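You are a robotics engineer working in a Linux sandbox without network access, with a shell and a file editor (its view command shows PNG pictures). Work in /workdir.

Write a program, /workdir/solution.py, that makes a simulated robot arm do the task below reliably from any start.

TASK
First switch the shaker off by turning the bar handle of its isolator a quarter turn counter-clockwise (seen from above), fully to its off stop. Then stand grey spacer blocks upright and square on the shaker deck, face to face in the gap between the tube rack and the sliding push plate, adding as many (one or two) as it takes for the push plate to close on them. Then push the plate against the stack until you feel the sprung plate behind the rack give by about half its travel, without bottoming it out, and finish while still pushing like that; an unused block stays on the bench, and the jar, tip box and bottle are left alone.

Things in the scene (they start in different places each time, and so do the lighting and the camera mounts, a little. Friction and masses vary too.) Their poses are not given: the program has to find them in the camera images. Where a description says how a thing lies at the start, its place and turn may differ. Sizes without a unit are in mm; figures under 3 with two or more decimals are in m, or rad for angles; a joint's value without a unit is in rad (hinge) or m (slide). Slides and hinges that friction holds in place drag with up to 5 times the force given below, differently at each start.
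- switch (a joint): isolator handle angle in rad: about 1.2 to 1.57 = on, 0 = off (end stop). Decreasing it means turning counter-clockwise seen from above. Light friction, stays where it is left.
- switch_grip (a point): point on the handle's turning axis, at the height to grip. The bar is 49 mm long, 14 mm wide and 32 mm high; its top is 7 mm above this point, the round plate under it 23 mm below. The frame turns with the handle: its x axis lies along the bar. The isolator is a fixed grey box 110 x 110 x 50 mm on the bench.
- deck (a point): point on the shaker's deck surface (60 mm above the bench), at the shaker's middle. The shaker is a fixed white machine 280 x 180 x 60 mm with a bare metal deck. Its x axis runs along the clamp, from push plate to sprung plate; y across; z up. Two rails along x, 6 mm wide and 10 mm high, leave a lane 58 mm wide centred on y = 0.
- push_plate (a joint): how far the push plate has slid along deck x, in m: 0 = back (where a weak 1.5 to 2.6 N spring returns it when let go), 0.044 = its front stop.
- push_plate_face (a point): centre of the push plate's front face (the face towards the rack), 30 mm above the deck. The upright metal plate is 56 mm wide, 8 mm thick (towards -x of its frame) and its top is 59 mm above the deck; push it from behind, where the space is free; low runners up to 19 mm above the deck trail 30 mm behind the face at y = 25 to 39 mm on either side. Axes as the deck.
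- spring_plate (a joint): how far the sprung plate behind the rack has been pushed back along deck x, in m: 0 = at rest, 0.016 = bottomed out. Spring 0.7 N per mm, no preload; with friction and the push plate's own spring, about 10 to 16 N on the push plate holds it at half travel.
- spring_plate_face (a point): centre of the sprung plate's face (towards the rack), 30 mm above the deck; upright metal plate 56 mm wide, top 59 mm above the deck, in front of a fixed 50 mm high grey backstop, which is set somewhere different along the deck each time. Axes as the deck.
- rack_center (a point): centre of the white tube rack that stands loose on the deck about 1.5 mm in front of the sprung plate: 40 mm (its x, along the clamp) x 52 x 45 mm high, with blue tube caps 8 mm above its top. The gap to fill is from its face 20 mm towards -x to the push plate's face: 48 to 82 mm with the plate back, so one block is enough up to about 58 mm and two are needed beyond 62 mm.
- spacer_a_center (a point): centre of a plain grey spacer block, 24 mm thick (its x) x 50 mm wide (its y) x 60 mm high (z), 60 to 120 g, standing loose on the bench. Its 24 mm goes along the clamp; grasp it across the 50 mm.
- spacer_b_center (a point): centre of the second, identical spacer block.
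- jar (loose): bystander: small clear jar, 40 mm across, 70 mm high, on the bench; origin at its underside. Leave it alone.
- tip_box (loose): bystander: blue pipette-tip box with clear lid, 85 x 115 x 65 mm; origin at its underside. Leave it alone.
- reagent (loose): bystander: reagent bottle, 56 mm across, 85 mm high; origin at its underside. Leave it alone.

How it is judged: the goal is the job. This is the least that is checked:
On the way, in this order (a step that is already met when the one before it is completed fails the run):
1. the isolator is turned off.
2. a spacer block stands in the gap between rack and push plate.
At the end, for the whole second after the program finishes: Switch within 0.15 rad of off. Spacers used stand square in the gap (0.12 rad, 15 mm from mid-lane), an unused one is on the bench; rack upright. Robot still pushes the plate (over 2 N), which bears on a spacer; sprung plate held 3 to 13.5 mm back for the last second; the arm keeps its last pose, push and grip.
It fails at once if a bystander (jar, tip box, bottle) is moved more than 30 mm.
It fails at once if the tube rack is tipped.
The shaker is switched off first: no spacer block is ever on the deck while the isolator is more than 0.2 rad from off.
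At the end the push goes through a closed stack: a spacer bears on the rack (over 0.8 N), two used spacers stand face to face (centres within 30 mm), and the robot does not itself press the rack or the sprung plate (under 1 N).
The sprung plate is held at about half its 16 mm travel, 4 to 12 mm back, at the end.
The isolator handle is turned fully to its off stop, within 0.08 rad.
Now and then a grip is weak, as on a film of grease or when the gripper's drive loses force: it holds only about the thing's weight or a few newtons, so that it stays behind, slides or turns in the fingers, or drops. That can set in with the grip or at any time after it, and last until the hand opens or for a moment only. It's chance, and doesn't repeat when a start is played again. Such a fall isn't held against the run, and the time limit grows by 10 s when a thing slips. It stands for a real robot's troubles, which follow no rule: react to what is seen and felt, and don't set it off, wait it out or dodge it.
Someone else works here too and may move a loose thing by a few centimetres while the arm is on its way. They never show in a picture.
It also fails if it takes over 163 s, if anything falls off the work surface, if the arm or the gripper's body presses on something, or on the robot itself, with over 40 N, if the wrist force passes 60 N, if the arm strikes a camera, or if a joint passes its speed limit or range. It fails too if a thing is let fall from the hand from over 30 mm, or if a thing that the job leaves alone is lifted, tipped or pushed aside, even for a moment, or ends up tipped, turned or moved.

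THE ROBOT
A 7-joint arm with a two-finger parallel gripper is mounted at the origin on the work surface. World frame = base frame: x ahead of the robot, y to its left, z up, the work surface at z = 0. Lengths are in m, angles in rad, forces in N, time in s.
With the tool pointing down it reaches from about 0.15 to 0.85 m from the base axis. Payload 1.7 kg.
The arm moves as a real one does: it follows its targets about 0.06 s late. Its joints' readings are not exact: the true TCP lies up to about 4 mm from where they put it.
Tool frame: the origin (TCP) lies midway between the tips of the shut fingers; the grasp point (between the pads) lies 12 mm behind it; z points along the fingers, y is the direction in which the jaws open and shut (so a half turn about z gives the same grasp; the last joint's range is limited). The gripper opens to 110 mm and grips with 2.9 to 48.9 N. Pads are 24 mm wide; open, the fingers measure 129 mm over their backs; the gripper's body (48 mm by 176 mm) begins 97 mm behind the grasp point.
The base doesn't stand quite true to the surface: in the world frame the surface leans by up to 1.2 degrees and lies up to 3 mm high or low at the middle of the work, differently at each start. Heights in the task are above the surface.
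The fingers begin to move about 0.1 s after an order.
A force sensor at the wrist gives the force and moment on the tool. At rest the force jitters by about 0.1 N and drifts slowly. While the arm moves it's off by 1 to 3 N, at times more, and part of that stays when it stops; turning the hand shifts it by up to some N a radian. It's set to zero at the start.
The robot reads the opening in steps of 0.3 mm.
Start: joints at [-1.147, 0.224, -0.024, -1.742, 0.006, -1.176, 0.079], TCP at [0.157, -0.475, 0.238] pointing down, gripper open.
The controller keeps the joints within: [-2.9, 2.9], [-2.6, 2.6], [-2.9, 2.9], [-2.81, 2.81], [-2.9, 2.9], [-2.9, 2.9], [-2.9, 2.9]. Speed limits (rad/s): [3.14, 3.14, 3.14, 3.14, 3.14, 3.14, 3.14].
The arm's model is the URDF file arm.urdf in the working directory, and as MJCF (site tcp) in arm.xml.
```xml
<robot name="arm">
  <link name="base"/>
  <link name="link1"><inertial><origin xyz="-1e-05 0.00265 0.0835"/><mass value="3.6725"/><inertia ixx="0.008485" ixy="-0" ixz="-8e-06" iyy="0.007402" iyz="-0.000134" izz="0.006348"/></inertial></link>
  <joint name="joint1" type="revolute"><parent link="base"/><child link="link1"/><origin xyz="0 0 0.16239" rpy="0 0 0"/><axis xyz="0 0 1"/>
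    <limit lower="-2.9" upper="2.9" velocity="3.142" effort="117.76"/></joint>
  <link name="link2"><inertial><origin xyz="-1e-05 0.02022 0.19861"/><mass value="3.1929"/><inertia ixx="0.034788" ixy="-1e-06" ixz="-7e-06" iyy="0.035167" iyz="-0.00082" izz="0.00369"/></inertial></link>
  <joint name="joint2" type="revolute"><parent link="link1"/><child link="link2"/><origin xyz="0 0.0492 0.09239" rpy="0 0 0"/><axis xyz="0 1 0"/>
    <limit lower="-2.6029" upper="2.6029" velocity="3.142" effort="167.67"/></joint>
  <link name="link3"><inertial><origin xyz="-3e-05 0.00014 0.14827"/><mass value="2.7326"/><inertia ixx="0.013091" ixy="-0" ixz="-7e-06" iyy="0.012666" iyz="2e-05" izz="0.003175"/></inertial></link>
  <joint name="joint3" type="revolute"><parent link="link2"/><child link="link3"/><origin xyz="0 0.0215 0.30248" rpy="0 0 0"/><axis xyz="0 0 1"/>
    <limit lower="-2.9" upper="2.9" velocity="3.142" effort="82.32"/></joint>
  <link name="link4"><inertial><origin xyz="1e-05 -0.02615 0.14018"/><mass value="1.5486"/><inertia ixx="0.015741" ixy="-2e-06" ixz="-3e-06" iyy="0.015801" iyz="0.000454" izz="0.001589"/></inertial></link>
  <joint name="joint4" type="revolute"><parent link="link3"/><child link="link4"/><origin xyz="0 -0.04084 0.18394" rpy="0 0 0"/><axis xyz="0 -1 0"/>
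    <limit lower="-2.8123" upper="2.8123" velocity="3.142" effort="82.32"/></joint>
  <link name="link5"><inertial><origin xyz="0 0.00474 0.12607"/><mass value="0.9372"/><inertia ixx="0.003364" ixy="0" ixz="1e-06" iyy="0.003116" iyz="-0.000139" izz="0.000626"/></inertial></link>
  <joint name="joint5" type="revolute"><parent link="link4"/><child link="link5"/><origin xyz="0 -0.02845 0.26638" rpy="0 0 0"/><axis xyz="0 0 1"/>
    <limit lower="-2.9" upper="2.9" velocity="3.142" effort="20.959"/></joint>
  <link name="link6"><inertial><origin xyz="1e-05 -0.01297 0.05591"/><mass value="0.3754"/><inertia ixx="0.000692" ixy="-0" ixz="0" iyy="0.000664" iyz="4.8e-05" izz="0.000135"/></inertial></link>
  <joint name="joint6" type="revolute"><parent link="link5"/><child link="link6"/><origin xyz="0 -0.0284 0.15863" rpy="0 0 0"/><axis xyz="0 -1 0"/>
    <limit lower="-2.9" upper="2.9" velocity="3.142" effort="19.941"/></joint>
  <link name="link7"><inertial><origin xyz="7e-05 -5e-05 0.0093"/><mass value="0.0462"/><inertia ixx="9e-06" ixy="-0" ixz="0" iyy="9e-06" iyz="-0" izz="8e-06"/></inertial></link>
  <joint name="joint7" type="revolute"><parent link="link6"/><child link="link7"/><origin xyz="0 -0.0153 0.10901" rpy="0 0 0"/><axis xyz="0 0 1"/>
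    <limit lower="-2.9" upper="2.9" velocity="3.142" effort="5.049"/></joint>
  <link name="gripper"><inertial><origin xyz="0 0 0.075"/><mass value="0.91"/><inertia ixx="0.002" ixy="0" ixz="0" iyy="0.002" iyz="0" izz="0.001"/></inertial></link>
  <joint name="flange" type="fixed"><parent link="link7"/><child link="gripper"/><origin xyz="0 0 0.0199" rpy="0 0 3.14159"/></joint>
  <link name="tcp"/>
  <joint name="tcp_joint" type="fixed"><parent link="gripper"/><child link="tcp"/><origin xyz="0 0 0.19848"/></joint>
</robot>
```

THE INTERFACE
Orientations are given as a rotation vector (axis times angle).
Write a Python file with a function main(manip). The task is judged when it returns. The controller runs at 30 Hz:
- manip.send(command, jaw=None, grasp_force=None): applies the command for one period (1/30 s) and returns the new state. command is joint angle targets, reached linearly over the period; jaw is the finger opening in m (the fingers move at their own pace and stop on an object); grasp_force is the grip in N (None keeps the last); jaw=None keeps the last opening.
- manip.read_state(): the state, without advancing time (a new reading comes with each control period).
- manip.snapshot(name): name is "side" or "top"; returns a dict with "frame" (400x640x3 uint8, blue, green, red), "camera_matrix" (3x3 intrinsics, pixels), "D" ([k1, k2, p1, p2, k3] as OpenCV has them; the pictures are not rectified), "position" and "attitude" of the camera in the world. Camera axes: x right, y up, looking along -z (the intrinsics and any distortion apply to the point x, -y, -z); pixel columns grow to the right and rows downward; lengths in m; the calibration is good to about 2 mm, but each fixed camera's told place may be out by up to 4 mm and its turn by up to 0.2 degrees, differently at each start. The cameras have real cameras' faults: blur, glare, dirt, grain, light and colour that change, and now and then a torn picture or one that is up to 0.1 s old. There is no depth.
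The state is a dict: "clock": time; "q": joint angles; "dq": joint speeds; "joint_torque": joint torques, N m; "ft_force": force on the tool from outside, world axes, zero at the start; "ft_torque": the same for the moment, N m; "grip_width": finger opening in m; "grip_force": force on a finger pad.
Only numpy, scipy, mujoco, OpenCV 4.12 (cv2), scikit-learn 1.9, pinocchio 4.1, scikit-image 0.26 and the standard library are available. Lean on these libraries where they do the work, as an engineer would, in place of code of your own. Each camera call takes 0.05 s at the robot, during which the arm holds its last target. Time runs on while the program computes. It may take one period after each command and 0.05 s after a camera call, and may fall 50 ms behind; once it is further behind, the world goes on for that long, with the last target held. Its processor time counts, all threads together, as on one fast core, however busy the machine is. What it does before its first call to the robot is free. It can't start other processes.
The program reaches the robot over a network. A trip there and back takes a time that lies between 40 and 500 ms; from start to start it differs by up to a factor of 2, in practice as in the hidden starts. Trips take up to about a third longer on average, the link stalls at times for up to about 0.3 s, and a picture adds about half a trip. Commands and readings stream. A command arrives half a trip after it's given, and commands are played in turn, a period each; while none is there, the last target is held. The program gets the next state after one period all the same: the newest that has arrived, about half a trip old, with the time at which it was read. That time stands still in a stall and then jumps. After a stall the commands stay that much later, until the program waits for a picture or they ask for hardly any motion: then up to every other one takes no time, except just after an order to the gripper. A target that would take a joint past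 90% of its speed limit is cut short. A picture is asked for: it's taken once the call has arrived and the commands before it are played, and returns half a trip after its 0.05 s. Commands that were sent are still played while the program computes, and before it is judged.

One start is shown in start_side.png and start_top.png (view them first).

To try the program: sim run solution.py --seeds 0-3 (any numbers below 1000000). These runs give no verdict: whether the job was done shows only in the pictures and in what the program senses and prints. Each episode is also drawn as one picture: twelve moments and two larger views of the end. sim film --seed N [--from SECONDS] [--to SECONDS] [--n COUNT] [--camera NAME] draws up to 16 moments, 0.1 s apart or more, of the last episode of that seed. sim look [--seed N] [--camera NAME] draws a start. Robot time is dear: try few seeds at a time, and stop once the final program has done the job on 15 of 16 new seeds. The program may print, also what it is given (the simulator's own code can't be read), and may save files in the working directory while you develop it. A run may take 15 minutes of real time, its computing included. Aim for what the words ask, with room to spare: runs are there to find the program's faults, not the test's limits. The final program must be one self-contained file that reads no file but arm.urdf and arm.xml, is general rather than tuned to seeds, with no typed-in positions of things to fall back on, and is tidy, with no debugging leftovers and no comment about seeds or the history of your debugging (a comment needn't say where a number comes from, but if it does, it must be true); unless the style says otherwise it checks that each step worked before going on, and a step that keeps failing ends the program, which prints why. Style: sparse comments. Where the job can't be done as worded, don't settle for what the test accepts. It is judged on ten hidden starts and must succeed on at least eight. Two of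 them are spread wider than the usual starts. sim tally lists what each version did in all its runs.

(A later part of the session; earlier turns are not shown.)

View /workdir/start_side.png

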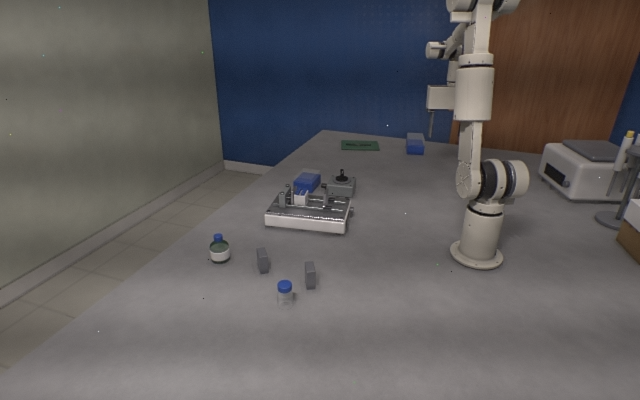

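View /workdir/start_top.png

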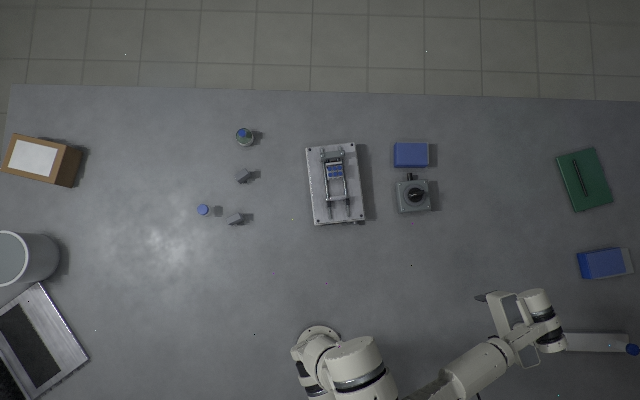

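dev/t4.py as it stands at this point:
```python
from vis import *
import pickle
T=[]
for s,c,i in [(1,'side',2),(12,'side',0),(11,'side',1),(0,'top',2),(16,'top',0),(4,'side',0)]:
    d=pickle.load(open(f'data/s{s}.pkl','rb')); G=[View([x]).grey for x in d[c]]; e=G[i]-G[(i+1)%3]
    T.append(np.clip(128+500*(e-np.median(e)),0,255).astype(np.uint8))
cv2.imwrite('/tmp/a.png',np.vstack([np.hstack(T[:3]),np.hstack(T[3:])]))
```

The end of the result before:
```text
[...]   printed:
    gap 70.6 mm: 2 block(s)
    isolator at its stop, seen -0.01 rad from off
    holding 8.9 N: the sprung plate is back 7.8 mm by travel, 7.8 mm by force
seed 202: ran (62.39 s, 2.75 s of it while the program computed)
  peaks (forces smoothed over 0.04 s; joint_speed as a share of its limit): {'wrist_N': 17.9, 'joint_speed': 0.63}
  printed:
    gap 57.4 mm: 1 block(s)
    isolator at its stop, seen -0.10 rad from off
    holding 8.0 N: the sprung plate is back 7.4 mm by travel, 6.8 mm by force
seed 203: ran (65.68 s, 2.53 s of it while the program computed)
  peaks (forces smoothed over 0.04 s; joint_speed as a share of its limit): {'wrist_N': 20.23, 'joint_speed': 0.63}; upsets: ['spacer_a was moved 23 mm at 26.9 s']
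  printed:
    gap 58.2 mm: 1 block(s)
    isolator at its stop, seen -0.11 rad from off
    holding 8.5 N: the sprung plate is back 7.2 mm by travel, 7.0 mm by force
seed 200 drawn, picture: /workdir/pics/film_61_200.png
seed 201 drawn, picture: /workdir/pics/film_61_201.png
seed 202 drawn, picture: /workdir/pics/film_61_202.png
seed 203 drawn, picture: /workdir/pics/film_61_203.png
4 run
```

```bash
cd /workdir && cat > dev/ends.py <<'E'
import sys,glob,cv2,numpy as np,os
rows=[]
for s in sys.argv[1:]:
    f=max(glob.glob(f'pics/film_*_{s}.png'),key=os.path.getmtime); im=cv2.imread(f)
    side=im[675+170:675+370,600+150:600+450]; top=im[675+130:675+330,150:450]
    r=np.hstack([cv2.resize(x,None,fx=2.5,fy=2.5,interpolation=cv2.INTER_CUBIC) for x in(side,top)])
    cv2.putText(r,s,(5,25),0,0.8,(0,255,255),2); rows.append(r)
cv2.imwrite('/tmp/a.png',np.vstack(rows))
E
python dev/ends.py 200 201 202 203; sim run solution.py --seeds 204-207
```

View /tmp/a.png

```text
seed 204: ran (60.36 s, 2.29 s of it while the program computed)
  peaks (forces smoothed over 0.04 s; joint_speed as a share of its limit): {'wrist_N': 17.71, 'joint_speed': 0.63}
  printed:
    gap 49.0 mm: 1 block(s)
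    isolator at its stop, seen 0.00 rad from off
    holding 9.5 N: the sprung plate is back 7.8 mm by travel, 8.5 mm by force
seed 205: ran (87.33 s, 3.08 s of it while the program computed)
  peaks (forces smoothed over 0.04 s; joint_speed as a share of its limit): {'wrist_N': 20.11, 'joint_speed': 0.63}; upsets: ['spacer_a was moved 21 mm at 28.9 s']
  printed:
    gap 62.2 mm: 2 block(s)
    isolator at its stop, seen -0.06 rad from off
    holding 8.3 N: the sprung plate is back 7.8 mm by travel, 7.8 mm by force
seed 206: ran (83.75 s, 2.92 s of it while the program computed)
  peaks (forces smoothed over 0.04 s; joint_speed as a share of its limit): {'wrist_N': 16.5, 'joint_speed': 0.63}; upsets: ['spacer_a was moved 22 mm at 26.3 s']
  printed:
    gap 77.0 mm: 2 block(s)
    isolator at its stop, seen 0.00 rad from off
    holding 8.7 N: the sprung plate is back 7.8 mm by travel, 7.5 mm by force
seed 207: ran (96.76 s, 5.83 s of it while the program computed)
  peaks (forces smoothed over 0.04 s; joint_speed as a share of its limit): {'wrist_N': 17.19, 'joint_speed': 0.63}; upsets: ['spacer_a was moved 16 mm at 29.9 s']
  printed:
    gap 77.4 mm: 2 block(s)
    isolator at its stop, seen -0.03 rad from off
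    Trying again: too few spacer blocks are to be seen
    Trying again: too few spacer blocks are to be seen
    Trying again: something has been moved
    holding 9.7 N: the sprung plate is back 7.8 mm by travel, 8.9 mm by force
seed 204 drawn, picture: /workdir/pics/film_65_204.png
seed 205 drawn, picture: /workdir/pics/film_65_205.png
seed 206 drawn, picture: /workdir/pics/film_65_206.png
seed 207 drawn, picture: /workdir/pics/film_65_207.png
4 run
```

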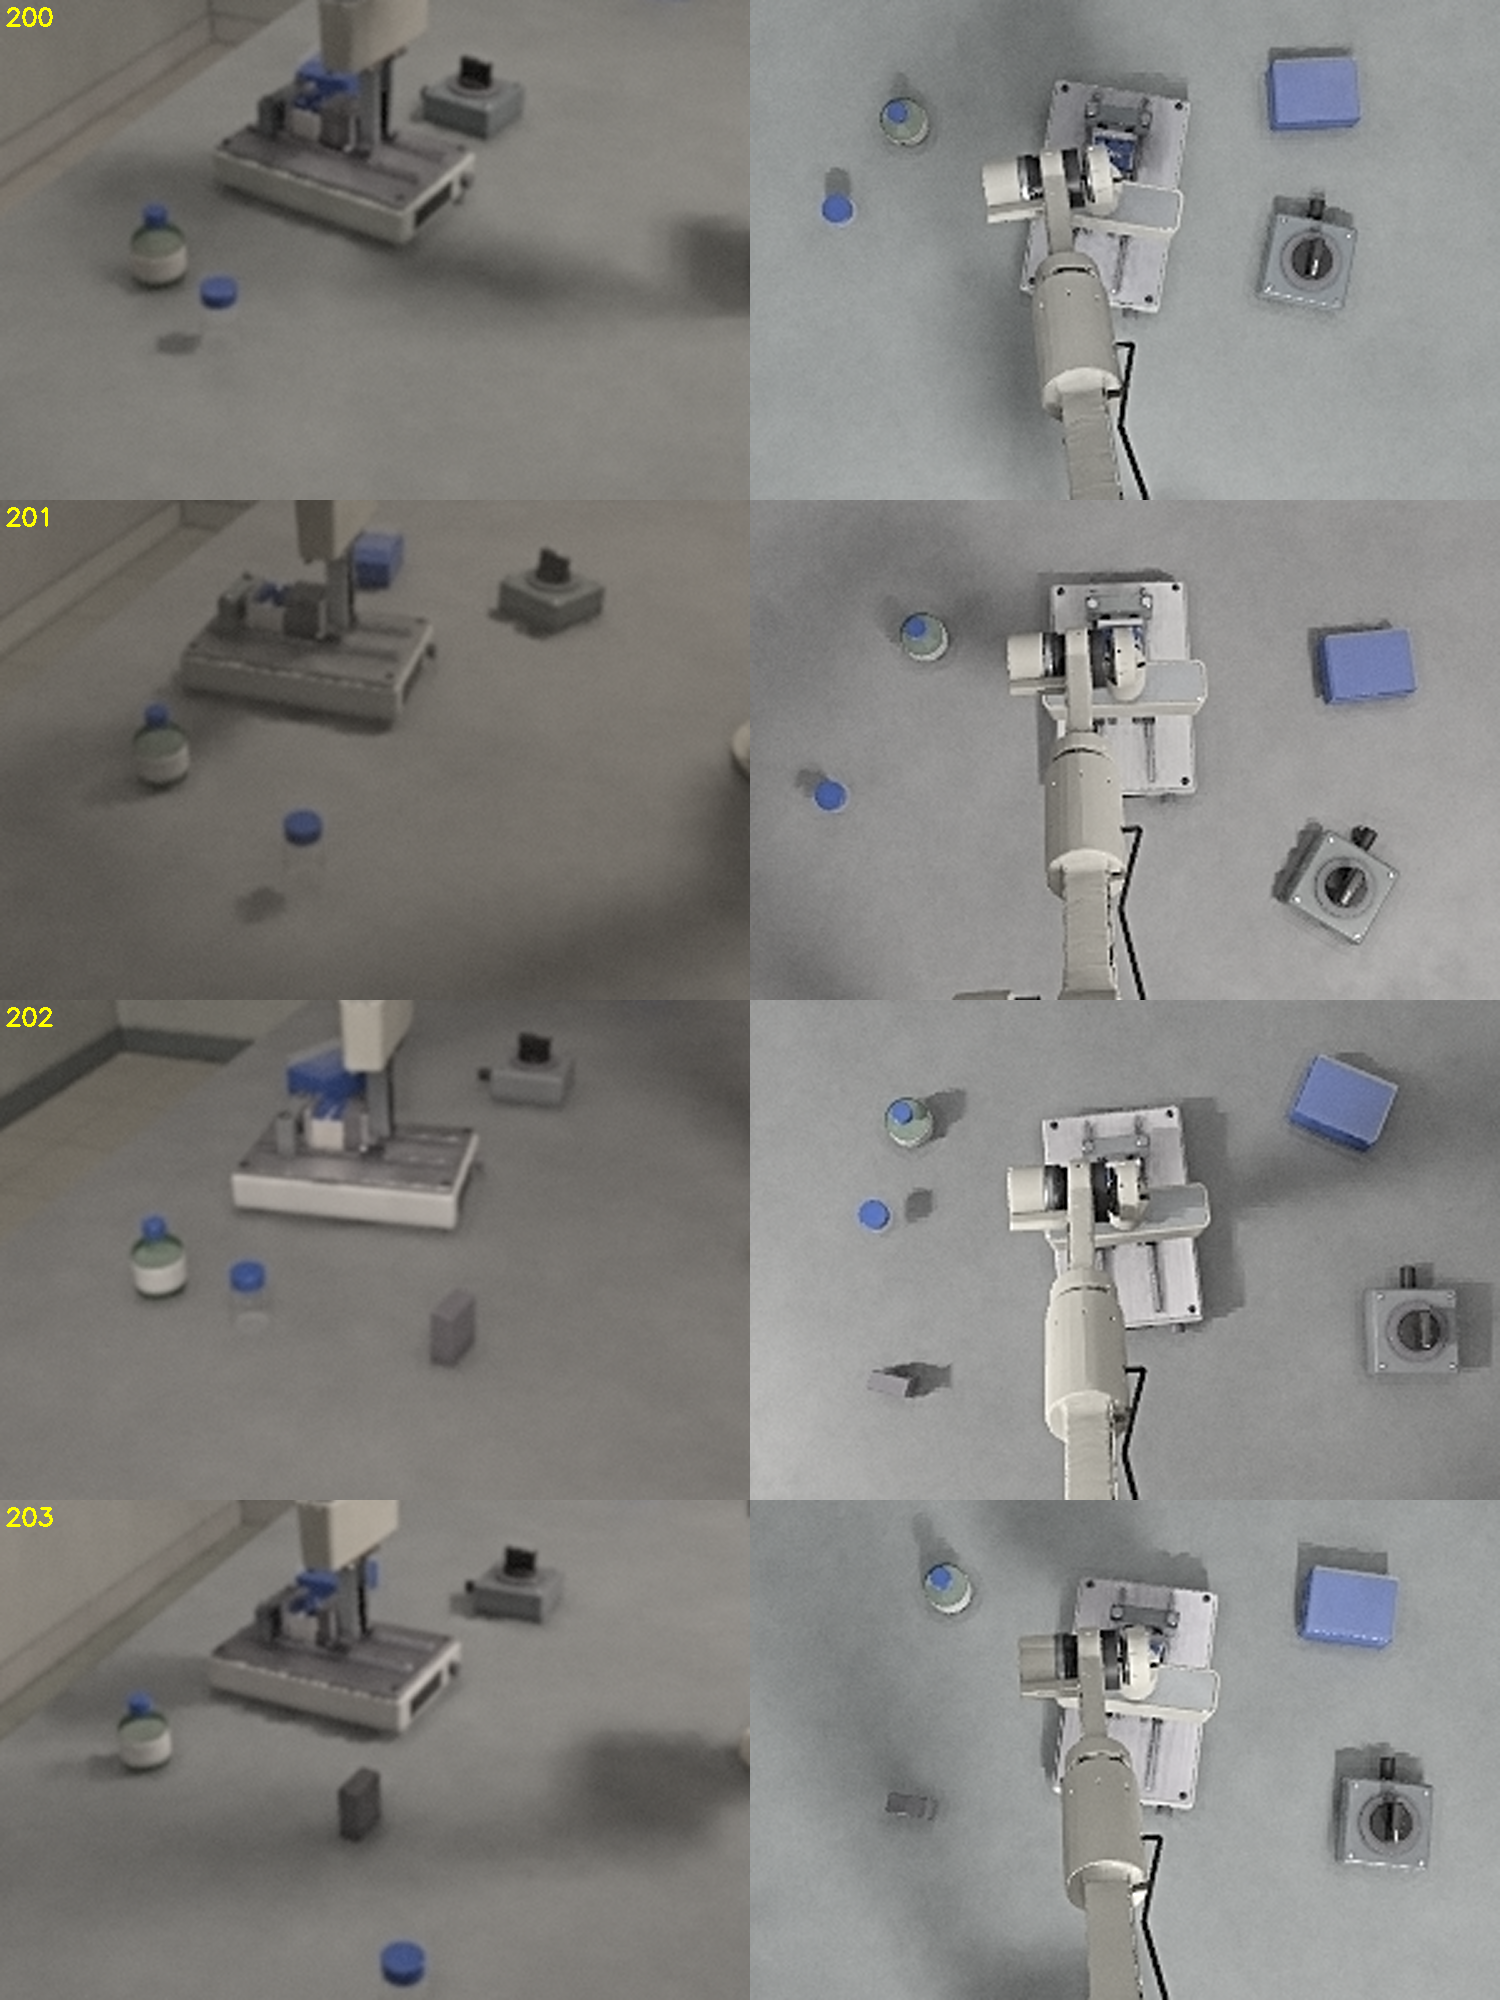

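```bash
cd /workdir && python dev/ends.py 204 205 206 207; ls dev data | head -120; cat dev/t13.py
```

View /tmp/a.png

View /workdir/pics/film_65_207.png

```text
data:
exp.pkl
r0.pkl
r1.pkl
r10.pkl
r12.pkl
r14.pkl
r17.pkl
r2.pkl
r20.pkl
r21.pkl
r22.pkl
r23.pkl
r24.pkl
r25.pkl
r26.pkl
r27.pkl
r28.pkl
r29.pkl
r3.pkl
r30.pkl
r6.pkl
r8.pkl
r9.pkl
s0.pkl
s1.pkl
s10.pkl
s11.pkl
s12.pkl
s13.pkl
s14.pkl
s15.pkl
s16.pkl
s17.pkl
s18.pkl
s19.pkl
s2.pkl
s3.pkl
s4.pkl
s5.pkl
s6.pkl
s7.pkl
s8.pkl
s9.pkl

dev:
all.txt
arm.py
arm2.py
capture.py
d1.py
drop.py
e1.py
ends.py
exp1.py
job.py
mont.py
p0.py
p1.py
peak.py
plog.py
replay.py
run.sh
shots.py
solution_dbg.py
t1.py
t10.py
t11.py
t12.py
t13.py
t14.py
t2.py
t3.py
t4.py
t5.py
t6.py
t7.py
t8.py
t9.py
trial.py
vis.py
vis2.py
wrap.py
import sys,glob; sys.path.insert(0,'.')
from solution import *
import solution,pickle
np.set_printoptions(precision=3,suppress=True,legacy='1.25',linewidth=200)
solution.print=lambda *a:0
q0=np.array([-1.147, 0.224, -0.024, -1.742, 0.006, -1.176, 0.079])
class M:
    def __init__(s,d): s.d={k:list(v) for k,v in d.items()}
    def read_state(s): return dict(q=q0,grip_width=.11)
    def snapshot(s,n): return s.d[n].pop(0)
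def jobs():
    for s in range(20):
        j=Job(M(pickle.load(open(f'data/s{s}.pkl','rb')))); j.find_fixtures(); yield f's{s}',j
    for f in sorted(glob.glob('data/r[0-9]*.pkl')):
        log,shots=pickle.load(open(f,'rb')); d={c:[x[3] for x in shots if x[1]==c] for c in('top','side')}
        if shots[3][1]!='side': d['side'].insert(0,d['side'][0])
        j=Job(M(d)); j.find_fixtures(); j.go=lambda *a:0; j.look(); yield f[5:-4],j
if __name__=='__main__':
  for n,j in jobs():
    P=j.bench_places()+.03*UP; yaws=np.arange(10)*np.pi/10; poses=np.c_[np.tile(P,(10,1)),np.repeat(yaws,len(P))]; fit=block_score(j.views,poses,BLOCK,True)
    pk=peaks(poses[:,:3],fit,.012,30); B=[refine_block(j.views,poses[i],BLOCK) for i in pk]
    for b in B: b.score-=off_grey(j.top,j.side,b)
    D=distinct(B,j.side)[:3]
    print(n,len(P),[(min(k for k,b in enumerate(B) if np.linalg.norm(b.centre-d.centre)<.005),round(float(fit[pk[B.index(d)]]),2),round(float(d.score),2)) for d in D], j.bystanders[:3] .tolist() if n=='r30' else '')
```

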